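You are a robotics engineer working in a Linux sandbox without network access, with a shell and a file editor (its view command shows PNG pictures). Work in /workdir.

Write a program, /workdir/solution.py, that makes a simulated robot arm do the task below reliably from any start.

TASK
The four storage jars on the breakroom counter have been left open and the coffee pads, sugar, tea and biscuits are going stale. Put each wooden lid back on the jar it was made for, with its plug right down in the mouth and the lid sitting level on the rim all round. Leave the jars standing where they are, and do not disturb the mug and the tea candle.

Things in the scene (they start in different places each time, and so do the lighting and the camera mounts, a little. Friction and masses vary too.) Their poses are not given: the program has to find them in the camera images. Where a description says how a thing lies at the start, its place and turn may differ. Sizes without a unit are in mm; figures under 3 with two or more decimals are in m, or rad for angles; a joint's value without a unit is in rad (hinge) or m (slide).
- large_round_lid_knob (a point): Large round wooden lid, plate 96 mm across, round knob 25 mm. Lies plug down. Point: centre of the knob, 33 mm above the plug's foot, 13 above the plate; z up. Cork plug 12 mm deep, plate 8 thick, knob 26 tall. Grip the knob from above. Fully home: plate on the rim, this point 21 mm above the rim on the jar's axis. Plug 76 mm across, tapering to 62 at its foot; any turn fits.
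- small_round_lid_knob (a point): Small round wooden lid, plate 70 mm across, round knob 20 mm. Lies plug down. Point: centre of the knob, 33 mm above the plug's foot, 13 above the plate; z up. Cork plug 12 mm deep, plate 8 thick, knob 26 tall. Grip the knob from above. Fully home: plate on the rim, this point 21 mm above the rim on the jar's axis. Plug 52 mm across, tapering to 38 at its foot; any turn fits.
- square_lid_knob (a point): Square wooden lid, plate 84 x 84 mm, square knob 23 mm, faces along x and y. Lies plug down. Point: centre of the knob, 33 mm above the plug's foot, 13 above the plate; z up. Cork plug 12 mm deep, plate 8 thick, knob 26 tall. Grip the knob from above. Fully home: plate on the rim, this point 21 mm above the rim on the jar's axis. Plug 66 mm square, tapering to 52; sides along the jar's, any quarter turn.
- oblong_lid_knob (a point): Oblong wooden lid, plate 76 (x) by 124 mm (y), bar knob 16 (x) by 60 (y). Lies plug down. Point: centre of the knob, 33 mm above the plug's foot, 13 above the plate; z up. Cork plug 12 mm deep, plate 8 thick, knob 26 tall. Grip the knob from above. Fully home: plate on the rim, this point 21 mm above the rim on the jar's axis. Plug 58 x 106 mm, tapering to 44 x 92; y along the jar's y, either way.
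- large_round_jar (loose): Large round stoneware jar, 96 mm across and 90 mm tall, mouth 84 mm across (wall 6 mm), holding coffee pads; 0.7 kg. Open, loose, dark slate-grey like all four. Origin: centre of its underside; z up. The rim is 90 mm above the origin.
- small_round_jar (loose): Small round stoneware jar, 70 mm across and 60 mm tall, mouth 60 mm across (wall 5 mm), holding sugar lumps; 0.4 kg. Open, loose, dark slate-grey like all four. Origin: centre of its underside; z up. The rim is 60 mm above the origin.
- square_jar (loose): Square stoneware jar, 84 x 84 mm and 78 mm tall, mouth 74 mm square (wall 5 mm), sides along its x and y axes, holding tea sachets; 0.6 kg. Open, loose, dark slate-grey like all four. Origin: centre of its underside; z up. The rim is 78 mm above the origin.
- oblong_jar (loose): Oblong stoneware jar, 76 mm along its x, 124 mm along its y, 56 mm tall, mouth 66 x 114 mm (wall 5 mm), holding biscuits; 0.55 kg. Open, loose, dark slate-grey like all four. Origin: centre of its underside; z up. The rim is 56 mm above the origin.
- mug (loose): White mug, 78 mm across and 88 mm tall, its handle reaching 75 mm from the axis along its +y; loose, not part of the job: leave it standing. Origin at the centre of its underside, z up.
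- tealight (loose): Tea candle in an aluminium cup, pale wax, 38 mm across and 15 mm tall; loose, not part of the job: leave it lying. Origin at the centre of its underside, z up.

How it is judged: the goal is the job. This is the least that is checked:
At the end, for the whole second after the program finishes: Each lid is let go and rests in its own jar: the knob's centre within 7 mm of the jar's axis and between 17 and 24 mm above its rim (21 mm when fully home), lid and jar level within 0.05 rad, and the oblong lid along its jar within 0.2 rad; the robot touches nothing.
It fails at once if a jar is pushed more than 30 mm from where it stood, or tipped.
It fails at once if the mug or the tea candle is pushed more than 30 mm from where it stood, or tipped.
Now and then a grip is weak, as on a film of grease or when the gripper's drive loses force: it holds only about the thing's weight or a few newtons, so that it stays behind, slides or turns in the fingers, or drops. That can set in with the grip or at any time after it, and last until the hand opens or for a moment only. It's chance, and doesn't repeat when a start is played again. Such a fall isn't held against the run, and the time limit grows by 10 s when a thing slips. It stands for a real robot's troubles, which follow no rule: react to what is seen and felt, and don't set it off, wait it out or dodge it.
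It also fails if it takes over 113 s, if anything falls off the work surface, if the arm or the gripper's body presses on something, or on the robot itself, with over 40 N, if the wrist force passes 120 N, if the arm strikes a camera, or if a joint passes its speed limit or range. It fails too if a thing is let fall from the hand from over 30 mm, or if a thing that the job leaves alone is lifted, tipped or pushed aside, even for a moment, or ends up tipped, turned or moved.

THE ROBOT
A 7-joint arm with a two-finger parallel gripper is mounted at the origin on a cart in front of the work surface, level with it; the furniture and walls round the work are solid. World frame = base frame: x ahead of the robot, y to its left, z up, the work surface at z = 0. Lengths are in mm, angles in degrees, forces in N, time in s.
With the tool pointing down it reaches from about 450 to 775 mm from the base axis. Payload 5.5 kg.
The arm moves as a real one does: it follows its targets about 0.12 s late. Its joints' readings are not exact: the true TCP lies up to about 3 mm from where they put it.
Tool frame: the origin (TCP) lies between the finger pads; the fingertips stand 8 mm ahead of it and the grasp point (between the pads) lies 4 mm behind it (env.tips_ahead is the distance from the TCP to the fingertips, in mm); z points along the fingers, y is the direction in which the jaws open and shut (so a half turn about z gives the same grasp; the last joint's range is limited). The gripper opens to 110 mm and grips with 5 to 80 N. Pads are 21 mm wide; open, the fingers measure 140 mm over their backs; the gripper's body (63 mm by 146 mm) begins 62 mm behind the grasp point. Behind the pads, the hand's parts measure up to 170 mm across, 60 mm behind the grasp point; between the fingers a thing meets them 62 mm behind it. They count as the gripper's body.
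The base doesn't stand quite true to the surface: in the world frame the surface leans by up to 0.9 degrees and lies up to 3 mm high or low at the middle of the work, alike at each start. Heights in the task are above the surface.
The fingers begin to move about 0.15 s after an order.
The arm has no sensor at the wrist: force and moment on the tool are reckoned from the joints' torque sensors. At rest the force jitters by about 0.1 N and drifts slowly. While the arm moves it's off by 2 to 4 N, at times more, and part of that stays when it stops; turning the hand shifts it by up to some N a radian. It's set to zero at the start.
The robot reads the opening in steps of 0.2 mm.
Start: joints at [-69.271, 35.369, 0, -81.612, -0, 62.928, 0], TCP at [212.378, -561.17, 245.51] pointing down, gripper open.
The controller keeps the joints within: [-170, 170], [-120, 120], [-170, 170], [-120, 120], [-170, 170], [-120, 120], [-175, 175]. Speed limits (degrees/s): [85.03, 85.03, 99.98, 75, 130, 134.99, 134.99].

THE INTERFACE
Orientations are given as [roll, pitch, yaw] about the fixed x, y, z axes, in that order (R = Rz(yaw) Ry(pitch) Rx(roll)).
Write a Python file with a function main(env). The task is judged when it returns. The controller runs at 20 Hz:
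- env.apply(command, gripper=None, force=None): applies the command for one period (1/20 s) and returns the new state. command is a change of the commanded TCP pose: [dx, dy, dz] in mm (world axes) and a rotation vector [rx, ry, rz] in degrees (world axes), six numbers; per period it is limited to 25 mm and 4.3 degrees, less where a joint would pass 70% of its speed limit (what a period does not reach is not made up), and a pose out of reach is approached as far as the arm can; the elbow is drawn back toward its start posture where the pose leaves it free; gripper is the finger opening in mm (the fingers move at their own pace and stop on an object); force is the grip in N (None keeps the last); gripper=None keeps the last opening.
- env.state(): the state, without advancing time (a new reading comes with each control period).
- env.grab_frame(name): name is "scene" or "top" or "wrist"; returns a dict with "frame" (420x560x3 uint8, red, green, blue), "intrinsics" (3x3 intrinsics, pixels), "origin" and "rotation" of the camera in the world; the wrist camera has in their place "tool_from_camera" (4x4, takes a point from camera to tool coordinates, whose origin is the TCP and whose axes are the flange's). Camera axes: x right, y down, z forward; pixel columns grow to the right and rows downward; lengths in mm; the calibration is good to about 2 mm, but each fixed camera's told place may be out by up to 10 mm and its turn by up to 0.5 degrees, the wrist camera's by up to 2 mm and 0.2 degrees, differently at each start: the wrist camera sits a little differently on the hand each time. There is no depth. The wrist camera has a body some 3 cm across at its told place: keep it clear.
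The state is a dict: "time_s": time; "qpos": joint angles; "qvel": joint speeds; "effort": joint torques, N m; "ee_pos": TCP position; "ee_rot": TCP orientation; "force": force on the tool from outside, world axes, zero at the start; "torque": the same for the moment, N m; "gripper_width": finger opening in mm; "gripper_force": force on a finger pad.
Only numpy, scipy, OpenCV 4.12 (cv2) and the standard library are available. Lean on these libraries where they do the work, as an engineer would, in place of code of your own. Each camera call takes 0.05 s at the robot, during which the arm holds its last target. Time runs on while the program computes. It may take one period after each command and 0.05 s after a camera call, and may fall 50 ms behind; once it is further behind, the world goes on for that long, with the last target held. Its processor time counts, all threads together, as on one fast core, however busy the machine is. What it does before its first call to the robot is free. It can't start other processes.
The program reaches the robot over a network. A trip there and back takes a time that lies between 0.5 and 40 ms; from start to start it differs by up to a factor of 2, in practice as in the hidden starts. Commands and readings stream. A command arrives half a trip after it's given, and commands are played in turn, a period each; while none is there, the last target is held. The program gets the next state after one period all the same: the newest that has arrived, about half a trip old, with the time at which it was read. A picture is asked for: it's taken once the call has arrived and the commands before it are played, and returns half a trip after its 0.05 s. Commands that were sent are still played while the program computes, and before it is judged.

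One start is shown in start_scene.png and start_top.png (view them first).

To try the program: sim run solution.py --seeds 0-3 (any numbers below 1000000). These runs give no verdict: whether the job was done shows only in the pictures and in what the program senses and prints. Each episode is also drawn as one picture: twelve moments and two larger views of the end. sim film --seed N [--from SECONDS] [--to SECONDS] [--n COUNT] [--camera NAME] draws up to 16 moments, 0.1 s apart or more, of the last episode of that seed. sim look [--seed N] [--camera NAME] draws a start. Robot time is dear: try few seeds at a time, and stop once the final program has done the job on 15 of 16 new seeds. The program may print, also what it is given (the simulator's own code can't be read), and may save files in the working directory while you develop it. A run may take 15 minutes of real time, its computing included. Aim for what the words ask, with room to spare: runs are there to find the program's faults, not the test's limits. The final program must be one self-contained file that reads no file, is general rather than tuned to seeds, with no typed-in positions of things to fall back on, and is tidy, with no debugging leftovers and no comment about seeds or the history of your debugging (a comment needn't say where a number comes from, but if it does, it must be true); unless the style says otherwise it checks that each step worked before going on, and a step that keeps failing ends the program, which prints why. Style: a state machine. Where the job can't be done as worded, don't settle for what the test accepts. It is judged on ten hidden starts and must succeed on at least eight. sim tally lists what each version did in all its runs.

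```bash
cd /workdir; ls -la; sim --help; python3 -c "import sys;print(sys.version)"; nproc
```

View /workdir/start_scene.png

View /workdir/start_top.png

```text
total 696
drwxr-xr-x  3 agent agent   4096 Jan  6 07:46 .
drwxr-xr-x 23 root  root    4096 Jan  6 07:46 ..
drwxr-xr-x  2 agent agent   4096 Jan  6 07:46 pics
-rw-r--r--  1 agent agent 356498 Jan  1  1970 start_scene.png
-rw-r--r--  1 agent agent 336689 Jan  1  1970 start_top.png
usage: sim [-h] {run,look,film,tally} ...

positional arguments:
  {run,look,film,tally}

options:
  -h, --help            show this help message and exit
3.13.15 (main, Aug  5 2026, 12:25:43) [GCC 15.3.0]
4
```

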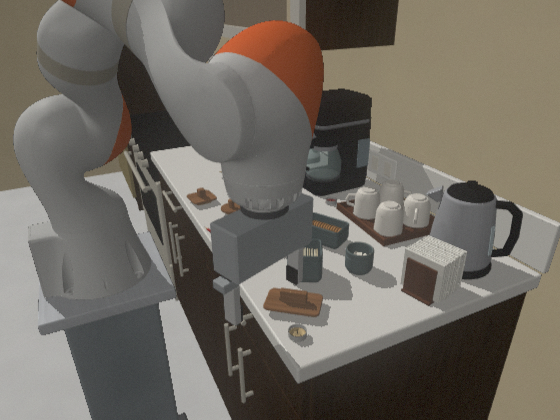

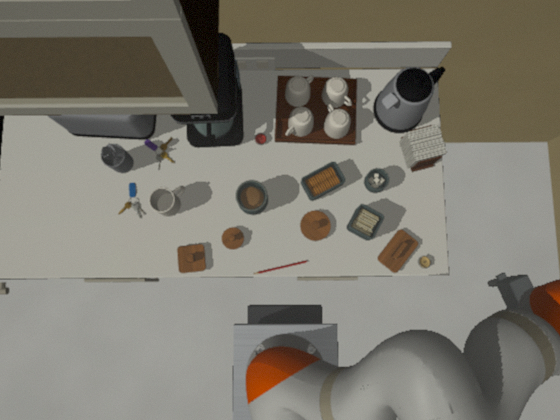

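```bash
cd /workdir; for c in run look film tally; do sim $c --help; done; ls pics; for s in 1 2 3; do sim look --seed $s --camera top; done; sim look --seed 1 --camera wrist; ls pics
```

```text
usage: sim run [-h] [--seeds SEEDS] [--film] program

positional arguments:
  program

options:
  -h, --help     show this help message and exit
  --seeds SEEDS
  --film
usage: sim look [-h] [--seed SEED] [--camera CAMERA]

options:
  -h, --help       show this help message and exit
  --seed SEED
  --camera CAMERA
usage: sim film [-h] [--seed SEED] [--from START] [--to STOP] [--n N]
                [--camera CAMERA]

options:
  -h, --help       show this help message and exit
  --seed SEED
  --from START
  --to STOP
  --n N
  --camera CAMERA
usage: sim tally [-h] [program]

positional arguments:
  program

options:
  -h, --help  show this help message and exit
picture: /workdir/pics/look_1.png
picture: /workdir/pics/look_2.png
picture: /workdir/pics/look_3.png
picture: /workdir/pics/look_4.png
look_1.png
look_2.png
look_3.png
look_4.png
```

View /workdir/pics/look_1.png

View /workdir/pics/look_2.png

View /workdir/pics/look_3.png

View /workdir/pics/look_4.png

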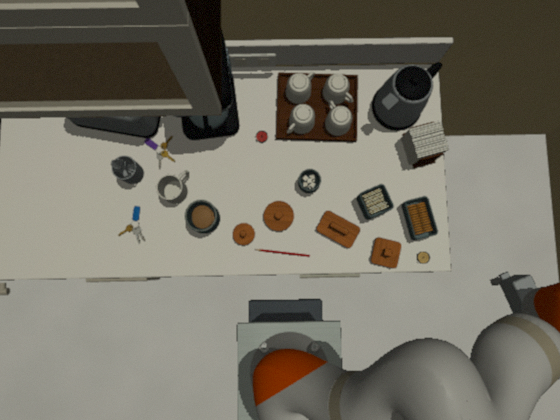

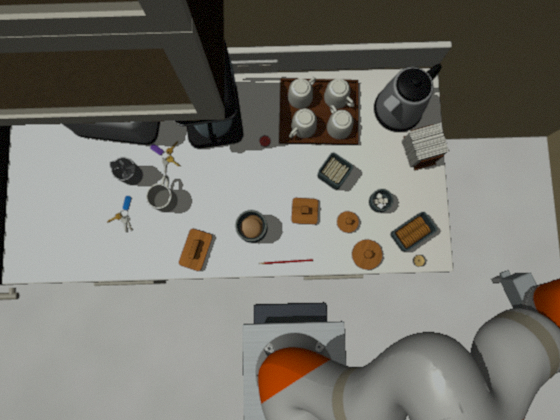

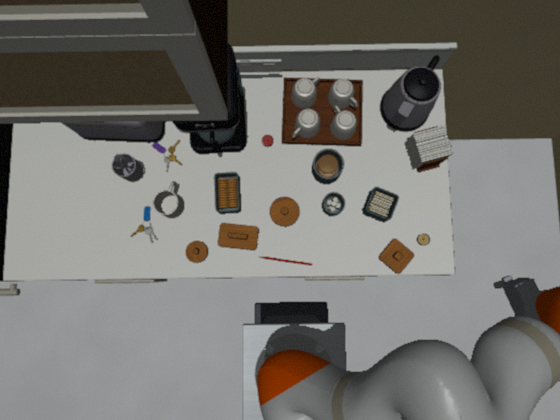

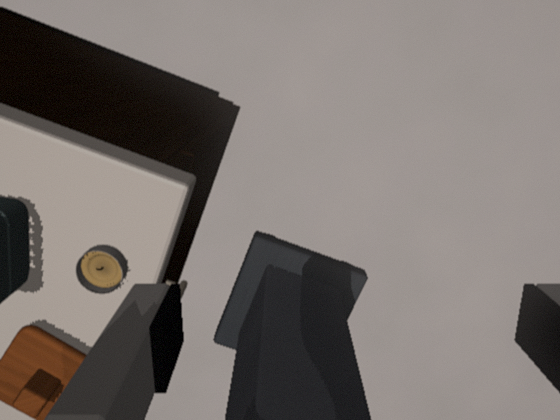

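```bash
cd /workdir; mkdir -p dev data; cat > dev/p0.py <<'E'
import numpy as np, cv2, pickle
def main(env):
    np.set_printoptions(precision=3,suppress=True)
    print(env.state(), env.tips_ahead, [a for a in dir(env) if a[0]!='_'])
    for n in ['top','scene','wrist']:
        f=env.grab_frame(n)
        print(n,{k:v for k,v in f.items() if k!='frame'})
E
sim run dev/p0.py --seeds 0; sim look --seed 1 --camera scene;  sim look --seed 4; ls pics
```

```text
seed 0: ran (1.47 s)
  peaks (forces smoothed over 0.04 s; joint_speed as a share of its limit): {'wrist_N': 0.03, 'joint_speed': 0.0}
  printed:
    {'time_s': 0.0, 'qpos': array([-69.271,  35.369,   0.001, -81.612,   0.   ,  62.927,   0.001]), 'qvel': array([-0.035, -0.021, -0.051, -0.017,  0.013,  0.012,  0.007]), 'effort': array([  0.678, -60.519,  -0.167,  24.532,  -0.602,   0.044,   0.023]), 'ee_pos': array([ 212.382, -561.173,  245.513]), 'ee_rot': array([180.   ,   0.092, 110.729]), 'force': array([0., 0., 0.]), 'torque': array([-0.003, -0.002, -0.004]), 'gripper_force': 0.0, 'gripper_width': 110.594} 8.0 ['Unreachable', 'apply', 'grab_frame', 'state', 'tips_ahead']
    top {'intrinsics': array([[468.901,   0.   , 281.987],
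           [  0.   , 468.901, 212.054],
           [  0.   ,   0.   ,   1.   ]]), 'origin': array([ 314.864,   58.423, 1478.332]), 'rotation': array([-172.031,   -0.799,  -90.009])}
    scene {'intrinsics': array([[429.156,   0.   , 273.426],
           [  0.   , 429.156, 213.877],
           [  0.   ,   0.   ,   1.   ]]), 'origin': array([   24.382, -1037.407,   621.225]), 'rotation': array([-116.087,    1.923,  -24.84 ])}
    wrist {'intrinsics': array([[470.64 ,   0.   , 278.541],
           [  0.   , 470.64 , 212.007],
           [  0.   ,   0.   ,   1.   ]]), 'tool_from_camera': array([[  -0.   ,    0.955,    0.297,  -76.036],
           [  -1.   ,   -0.001,    0.001,   24.707],
           [   0.001,   -0.297,    0.955, -127.529],
           [   0.   ,    0.   ,    0.   ,    1.   ]])}
1 run
picture: /workdir/pics/look_5.png
picture: /workdir/pics/look_6.png
look_1.png
look_2.png
look_3.png
look_4.png
look_5.png
look_6.png
```

View /workdir/pics/look_5.png

View /workdir/pics/look_6.png

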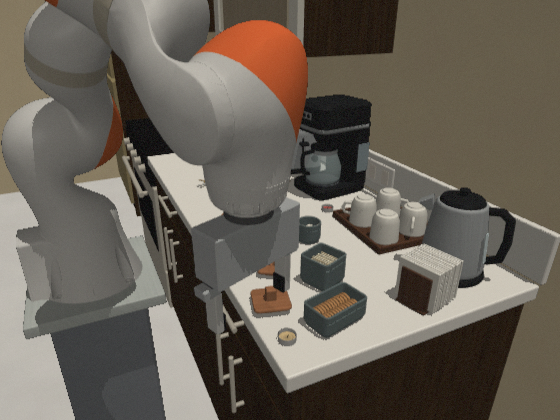

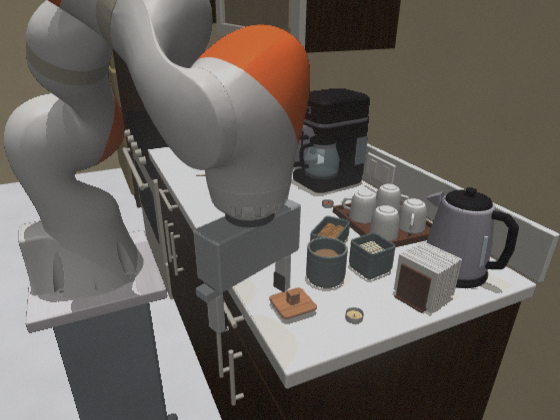

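```bash
cd /workdir; time (for s in $(seq 0 35); do p=$(sim look --seed $s --camera top | awk '{print $2}'); mv $p data/top_$s.png; done)
python3 - <<'E'
import cv2,numpy as np
for k in range(2):
    ims=[cv2.imread(f'data/top_{s}.png')[100:300,90:470] for s in range(18*k,18*k+18)]
    m=np.vstack([np.hstack(ims[i*3:i*3+3]) for i in range(6)])
    cv2.imwrite(f'data/m{k}.png',cv2.resize(m,None,fx=1.4,fy=1.4,interpolation=cv2.INTER_CUBIC))
E
```

View /workdir/data/m0.png

View /workdir/data/m1.png

```text

real	2m36.655s
user	0m1.573s
sys	0m0.744s
```

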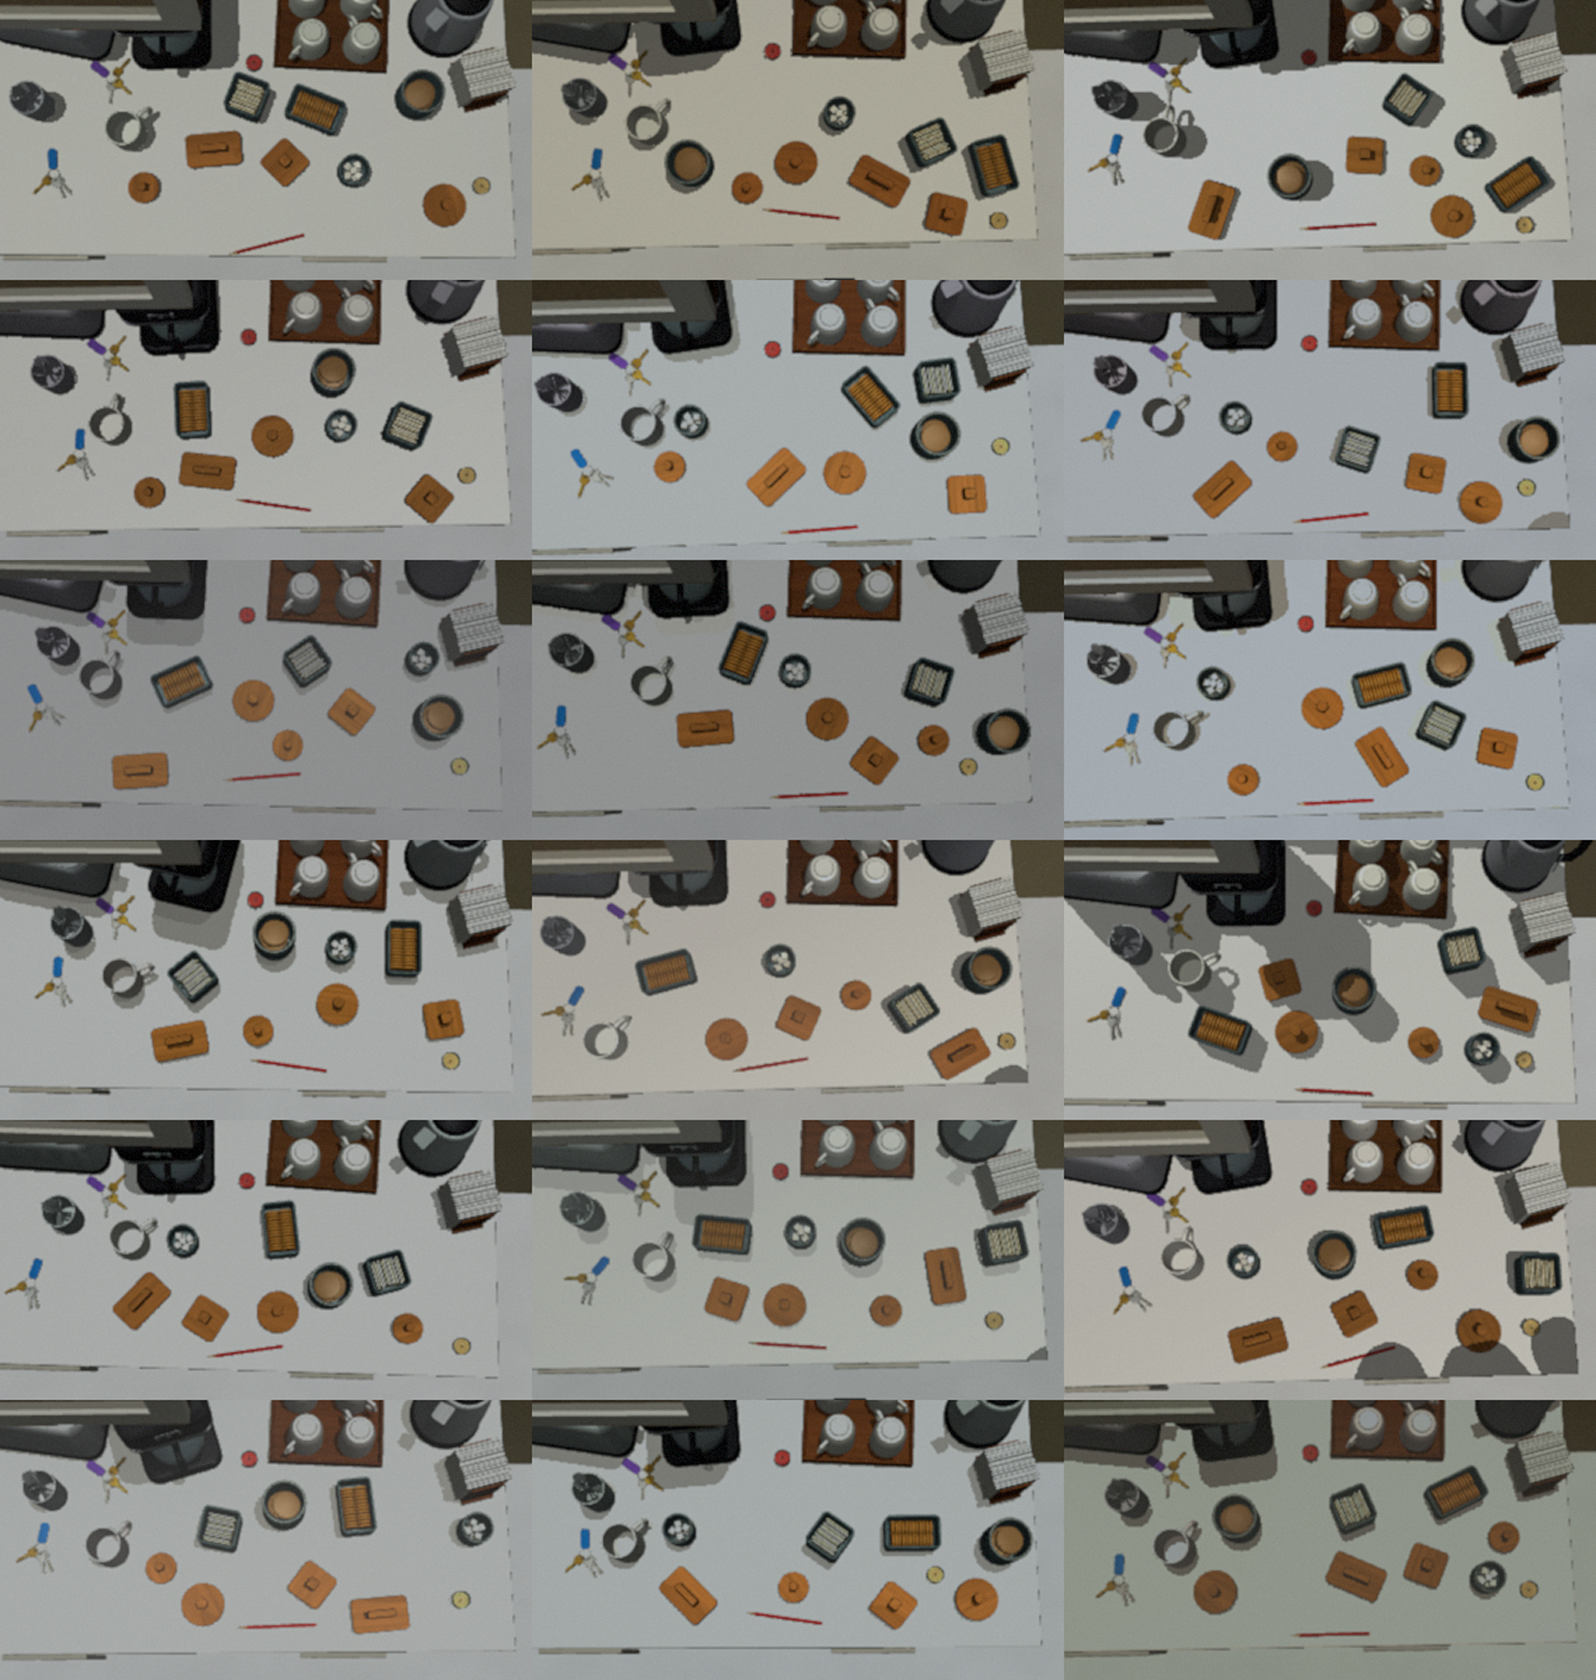

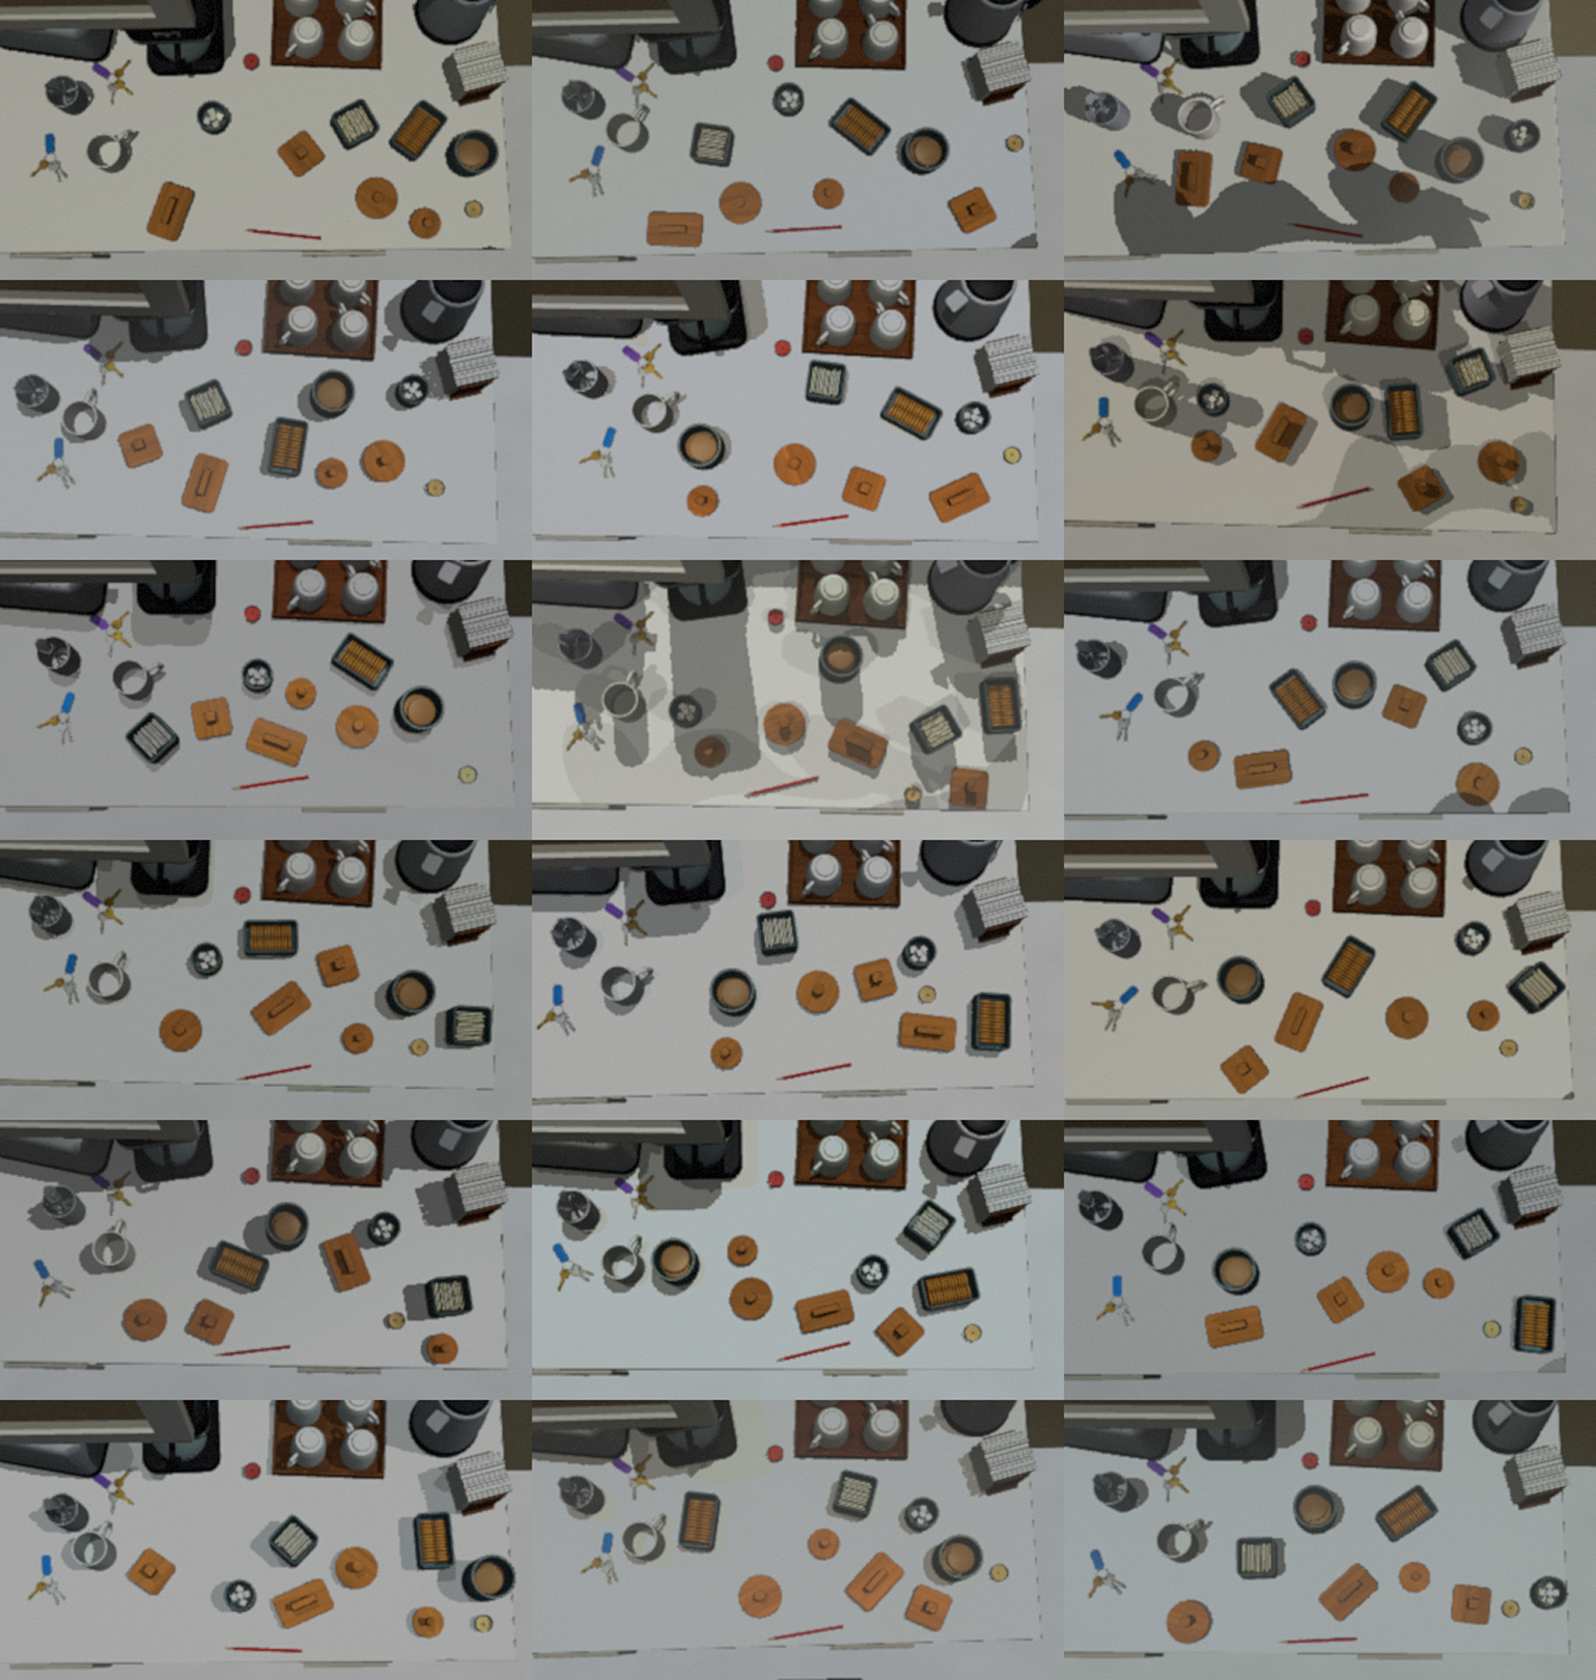

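```bash
cd /workdir; cat > dev/coarse.py <<'E'
import numpy as np, cv2, time
from scipy.spatial.transform import Rotation as Rot
K=np.array([[468.9,0,282],[0,468.9,212],[0,0,1]]);O=np.array([314.9,58.4,1478.3]);R=Rot.from_euler('xyz',[-172.03,-.8,-90],degrees=True).as_matrix()
def rect(img,z,x0,y0,nx,ny,res):
    H=K@R.T@np.array([[res,0,x0-O[0]],[0,res,y0-O[1]],[0,0,z-O[2]]])
    return cv2.warpPerspective(img,H,(nx,ny),flags=cv2.INTER_LINEAR|cv2.WARP_INVERSE_MAP)
if __name__=='__main__':
    rows=[]
    for s in [0,6,11,20,23,25]:
        im=cv2.imread(f'data/top_{s}.png')[100:300,130:470]
        f=im.astype(np.float32)+4
        g=f.mean(2); w=np.percentile(g,75)
        ill=np.median(f[g>w],axis=0); n=f/ill
        warm=np.log(n[...,2]/n[...,0]); L=np.log(n.max(2))
        rows.append(np.hstack([im,cv2.applyColorMap(np.clip(warm*128+64,0,255).astype('u1'),cv2.COLORMAP_JET),cv2.applyColorMap(np.clip(L*128+255,0,255).astype('u1'),cv2.COLORMAP_JET)]))
    cv2.imwrite('data/m.png',cv2.resize(np.vstack(rows),None,fx=1.6,fy=1.6,interpolation=cv2.INTER_NEAREST))
E
python3 dev/coarse.py
cat > dev/p1.py <<'E'
import numpy as np, cv2, pickle
from scipy.spatial.transform import Rotation as Rot
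def main(env):
    np.set_printoptions(precision=2,suppress=True)
    out=[];log=[]
    s=env.state(); p=s['ee_pos'].copy(); r=Rot.from_euler('xyz',s['ee_rot'],degrees=True)
    def go(pt,yaw,T):
        nonlocal p,r
        r1=Rot.from_euler('xyz',[180,0,yaw],degrees=True); dv=(r1*r.inv()).as_rotvec(degrees=True); dp=np.array(pt)-p
        n=int(T*20); u=(1-np.cos(np.linspace(0,np.pi,n+1)))/2
        for d in np.diff(u): log.append(env.apply(np.r_[dp*d,dv*d]))
        p=np.array(pt,float); r=r1
        for i in range(10):
            s=env.apply(np.zeros(6)); log.append(s)
            if i in(0,2,4,6,9): print(i,s['ee_pos']-p,s['force'],end=' | ')
        print(s['qpos'],s['ee_rot'])
    def snap(*ns):
        for n in ns: out.append((n,env.grab_frame(n),env.state()))
    snap('top','scene')
    go([420,-330,200],140,1.6); snap('wrist')
    go([560,-330,200],150,1.0); snap('wrist','scene')
    go([560,-100,200],170,1.2); snap('wrist')
    go([520,100,200],190,1.2); snap('wrist','scene')
    go([450,280,200],210,1.2); snap('wrist','top','scene')
    pickle.dump((out,log),open('data/p1_%d.pkl'%(abs(out[0][1]['origin'][0])*100),'wb'))
E
sim run dev/p1.py --seeds 25; ls data/*.pkl
```

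View /workdir/data/m.png

```text
seed 25: ran (10.67 s)
  peaks (forces smoothed over 0.04 s; joint_speed as a share of its limit): {'wrist_N': 1.73, 'joint_speed': 0.49}
  printed:
    0 [-1.55 -1.72  0.35] [-1.82  0.66  0.66] | 2 [-0.24 -0.25  0.05] [-2.52 -1.08  1.68] | 4 [-0.04 -0.03  0.01] [-2.36 -1.56  1.69] | 6 [-0.01 -0.01  0.01] [-2.2  -1.55  1.6 ] | 9 [-0.01  0.    0.  ] [-2.22 -1.49  1.56] | [-43.09  31.28   6.64 -96.45  -4.34  52.51   5.23] [-180.   -0.  140.]
    0 [-2.7   0.08 -0.05] [-0.54  0.    0.9 ] | 2 [-0.46  0.07 -0.07] [-1.39  0.69  0.85] | 4 [-0.08  0.01 -0.03] [-2.01  0.88  0.66] | 6 [-0.01  0.   -0.01] [-1.94  1.09  0.64] | 9 [-0. -0.  0.] [-2.24  1.01  0.84] | [-33.77  44.67   5.55 -72.79  -4.38  62.74   2.19] [-180.    0.  150.]
    0 [ 0.09 -3.03  0.05] [-1.86 -0.09  1.87] | 2 [ 0.02 -0.44  0.02] [-1.47  0.5   1.66] | 4 [ 0.   -0.06  0.01] [-1.   -0.08  1.59] | 6 [-0.   -0.01 -0.  ] [-0.98  0.07  1.35] | 9 [-0. -0.  0.] [-1.02  0.05  1.57] | [-15.24  35.15   7.28 -89.91  -5.09  55.27   3.63] [-180.    0.  170.]
    0 [ 0.56 -2.63  0.01] [-0.93  0.84  1.62] | 2 [ 0.08 -0.4   0.01] [-0.94  0.92  1.11] | 4 [ 0.01 -0.05 -0.  ] [-0.88  0.74  1.96] | 6 [ 0.   -0.01  0.  ] [-0.65  0.67  2.03] | 9 [-0.   -0.01  0.  ] [-0.64  1.    2.25] | [  4.29  30.9    8.82 -97.29  -5.72  52.25   5.38] [-180.   -0. -170.]
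    0 [ 0.93 -2.36  0.01] [-1.11  0.99  2.34] | 2 [ 0.12 -0.35 -0.  ] [0.23 0.3  1.4 ] | 4 [ 0.02 -0.04  0.  ] [ 0.41 -0.39  1.65] | 6 [-0.   -0.01 -0.  ] [ 0.68 -0.37  1.62] | 9 [-0.    0.    0.01] [ 0.79 -0.38  1.62] | [ 24.63  31.     9.72 -97.21  -6.31  52.32   6.84] [-180.    0. -150.]
seed 25 drawn, picture: /workdir/pics/film_2_25.png
1 run
data/p1_29270.pkl
```

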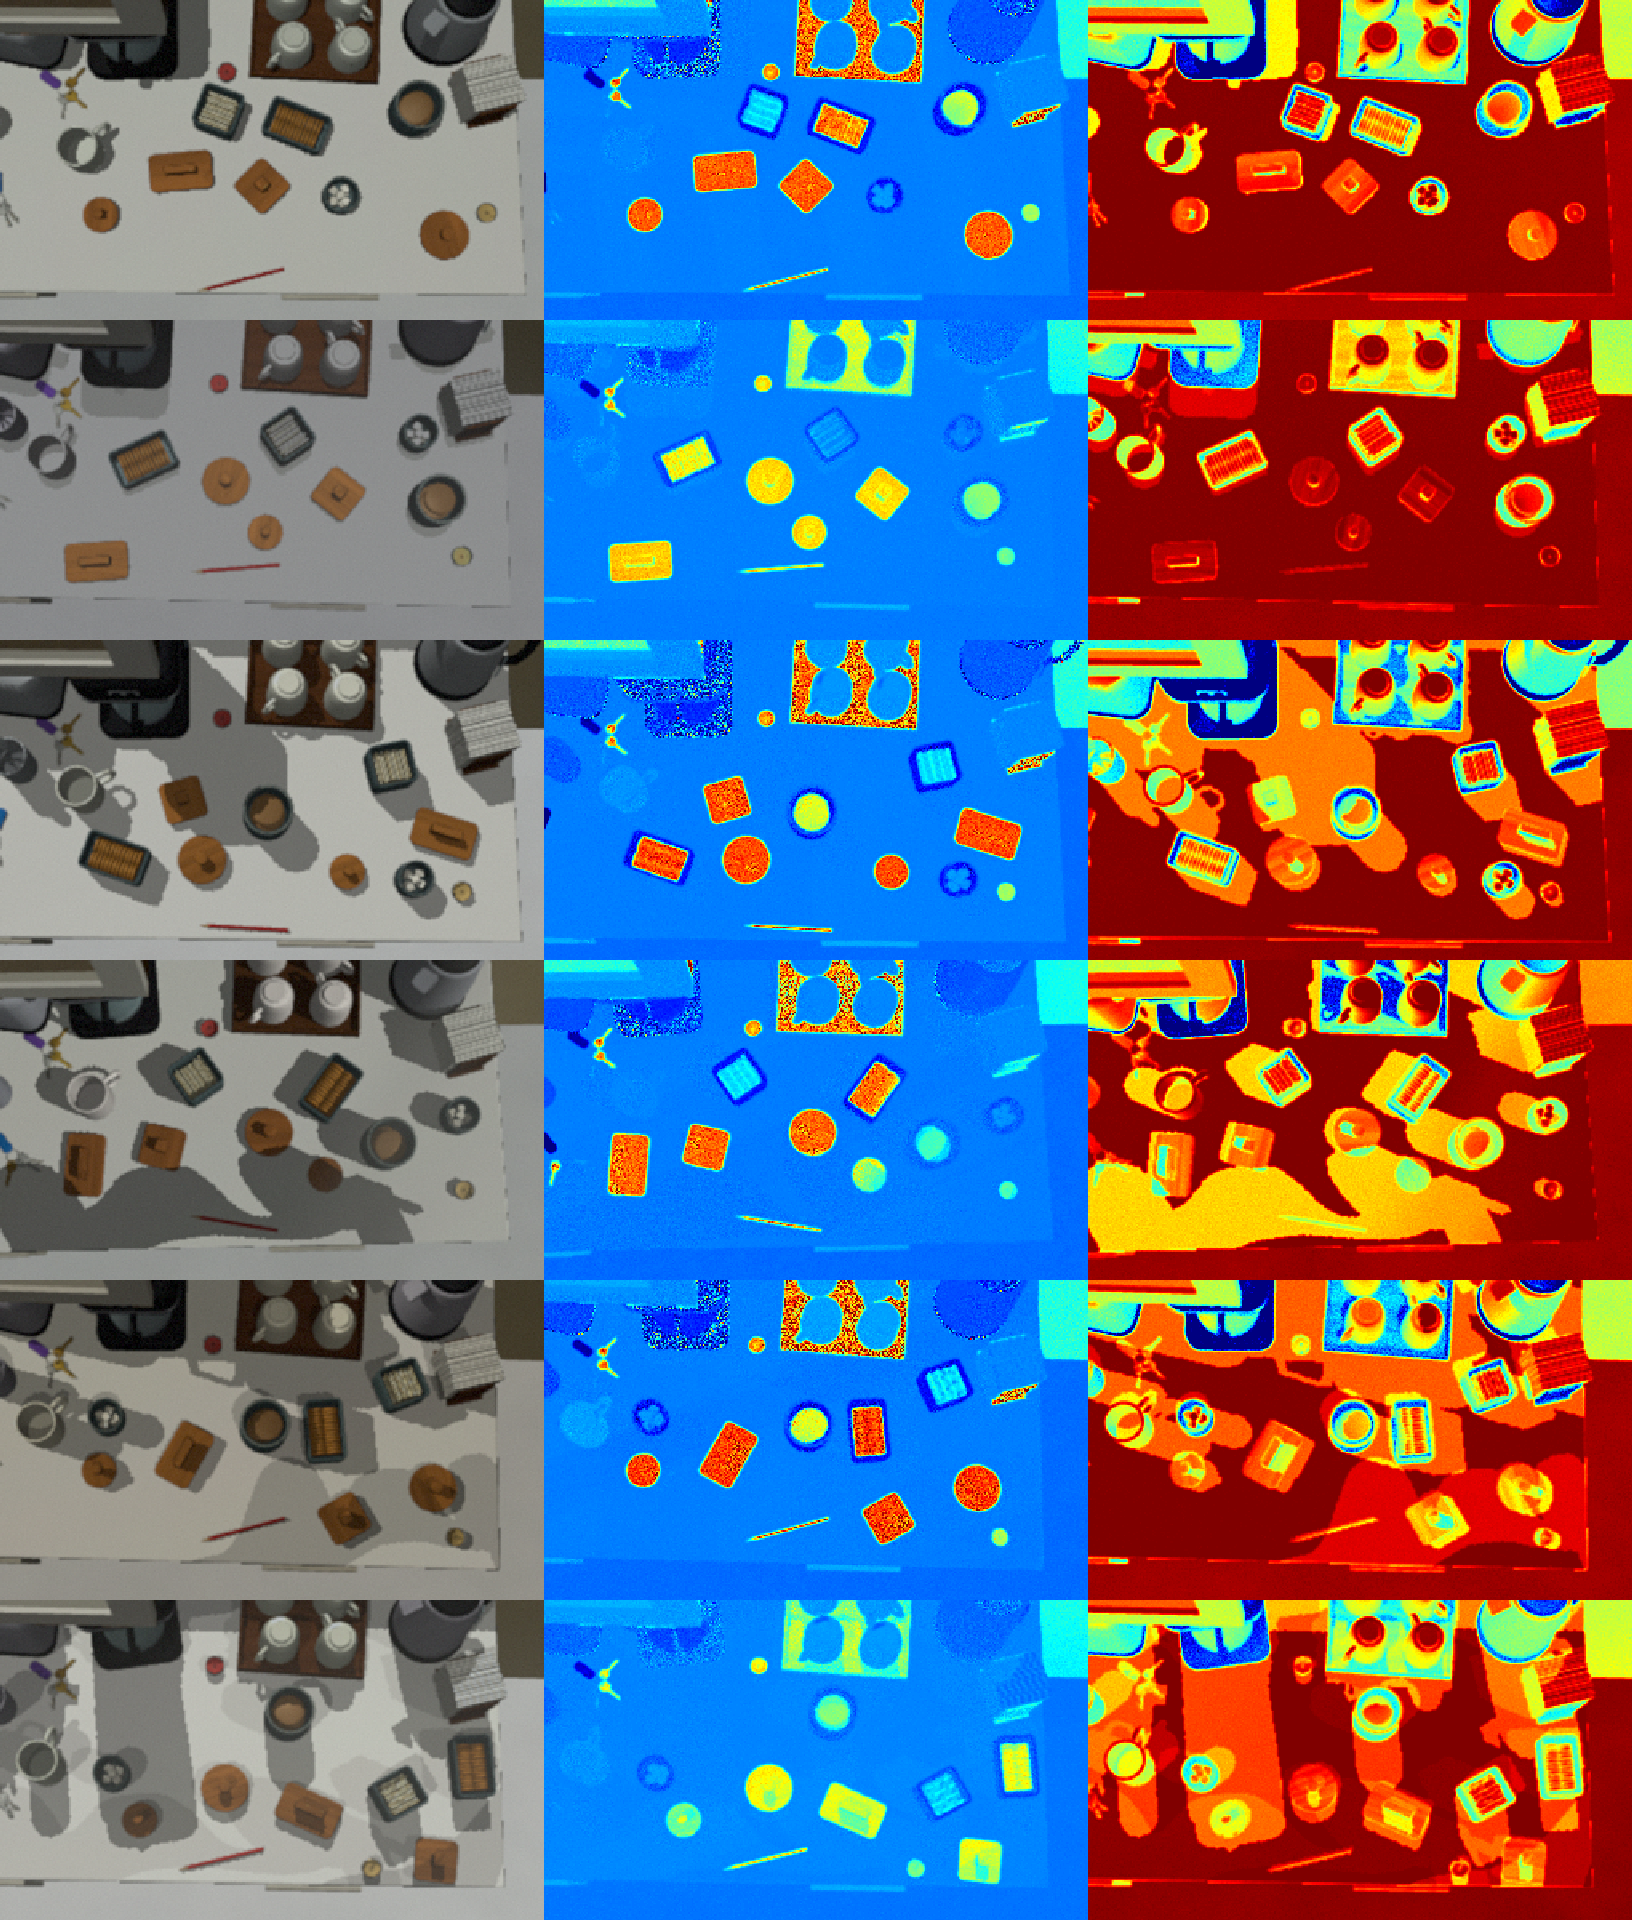

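```bash
cd /workdir; python3 - <<'E'
import pickle,cv2,numpy as np
out,log=pickle.load(open('data/p1_29270.pkl','rb'))
ims=[o[1]['frame'][...,::-1] for o in out[2:]]
print([o[0] for o in out])
cv2.imwrite('data/m.png',np.vstack([np.hstack(ims[i*3:i*3+3]) for i in range(3)]))
E
```

View /workdir/data/m.png

```text
['top', 'scene', 'wrist', 'wrist', 'scene', 'wrist', 'wrist', 'scene', 'wrist', 'top', 'scene']
```

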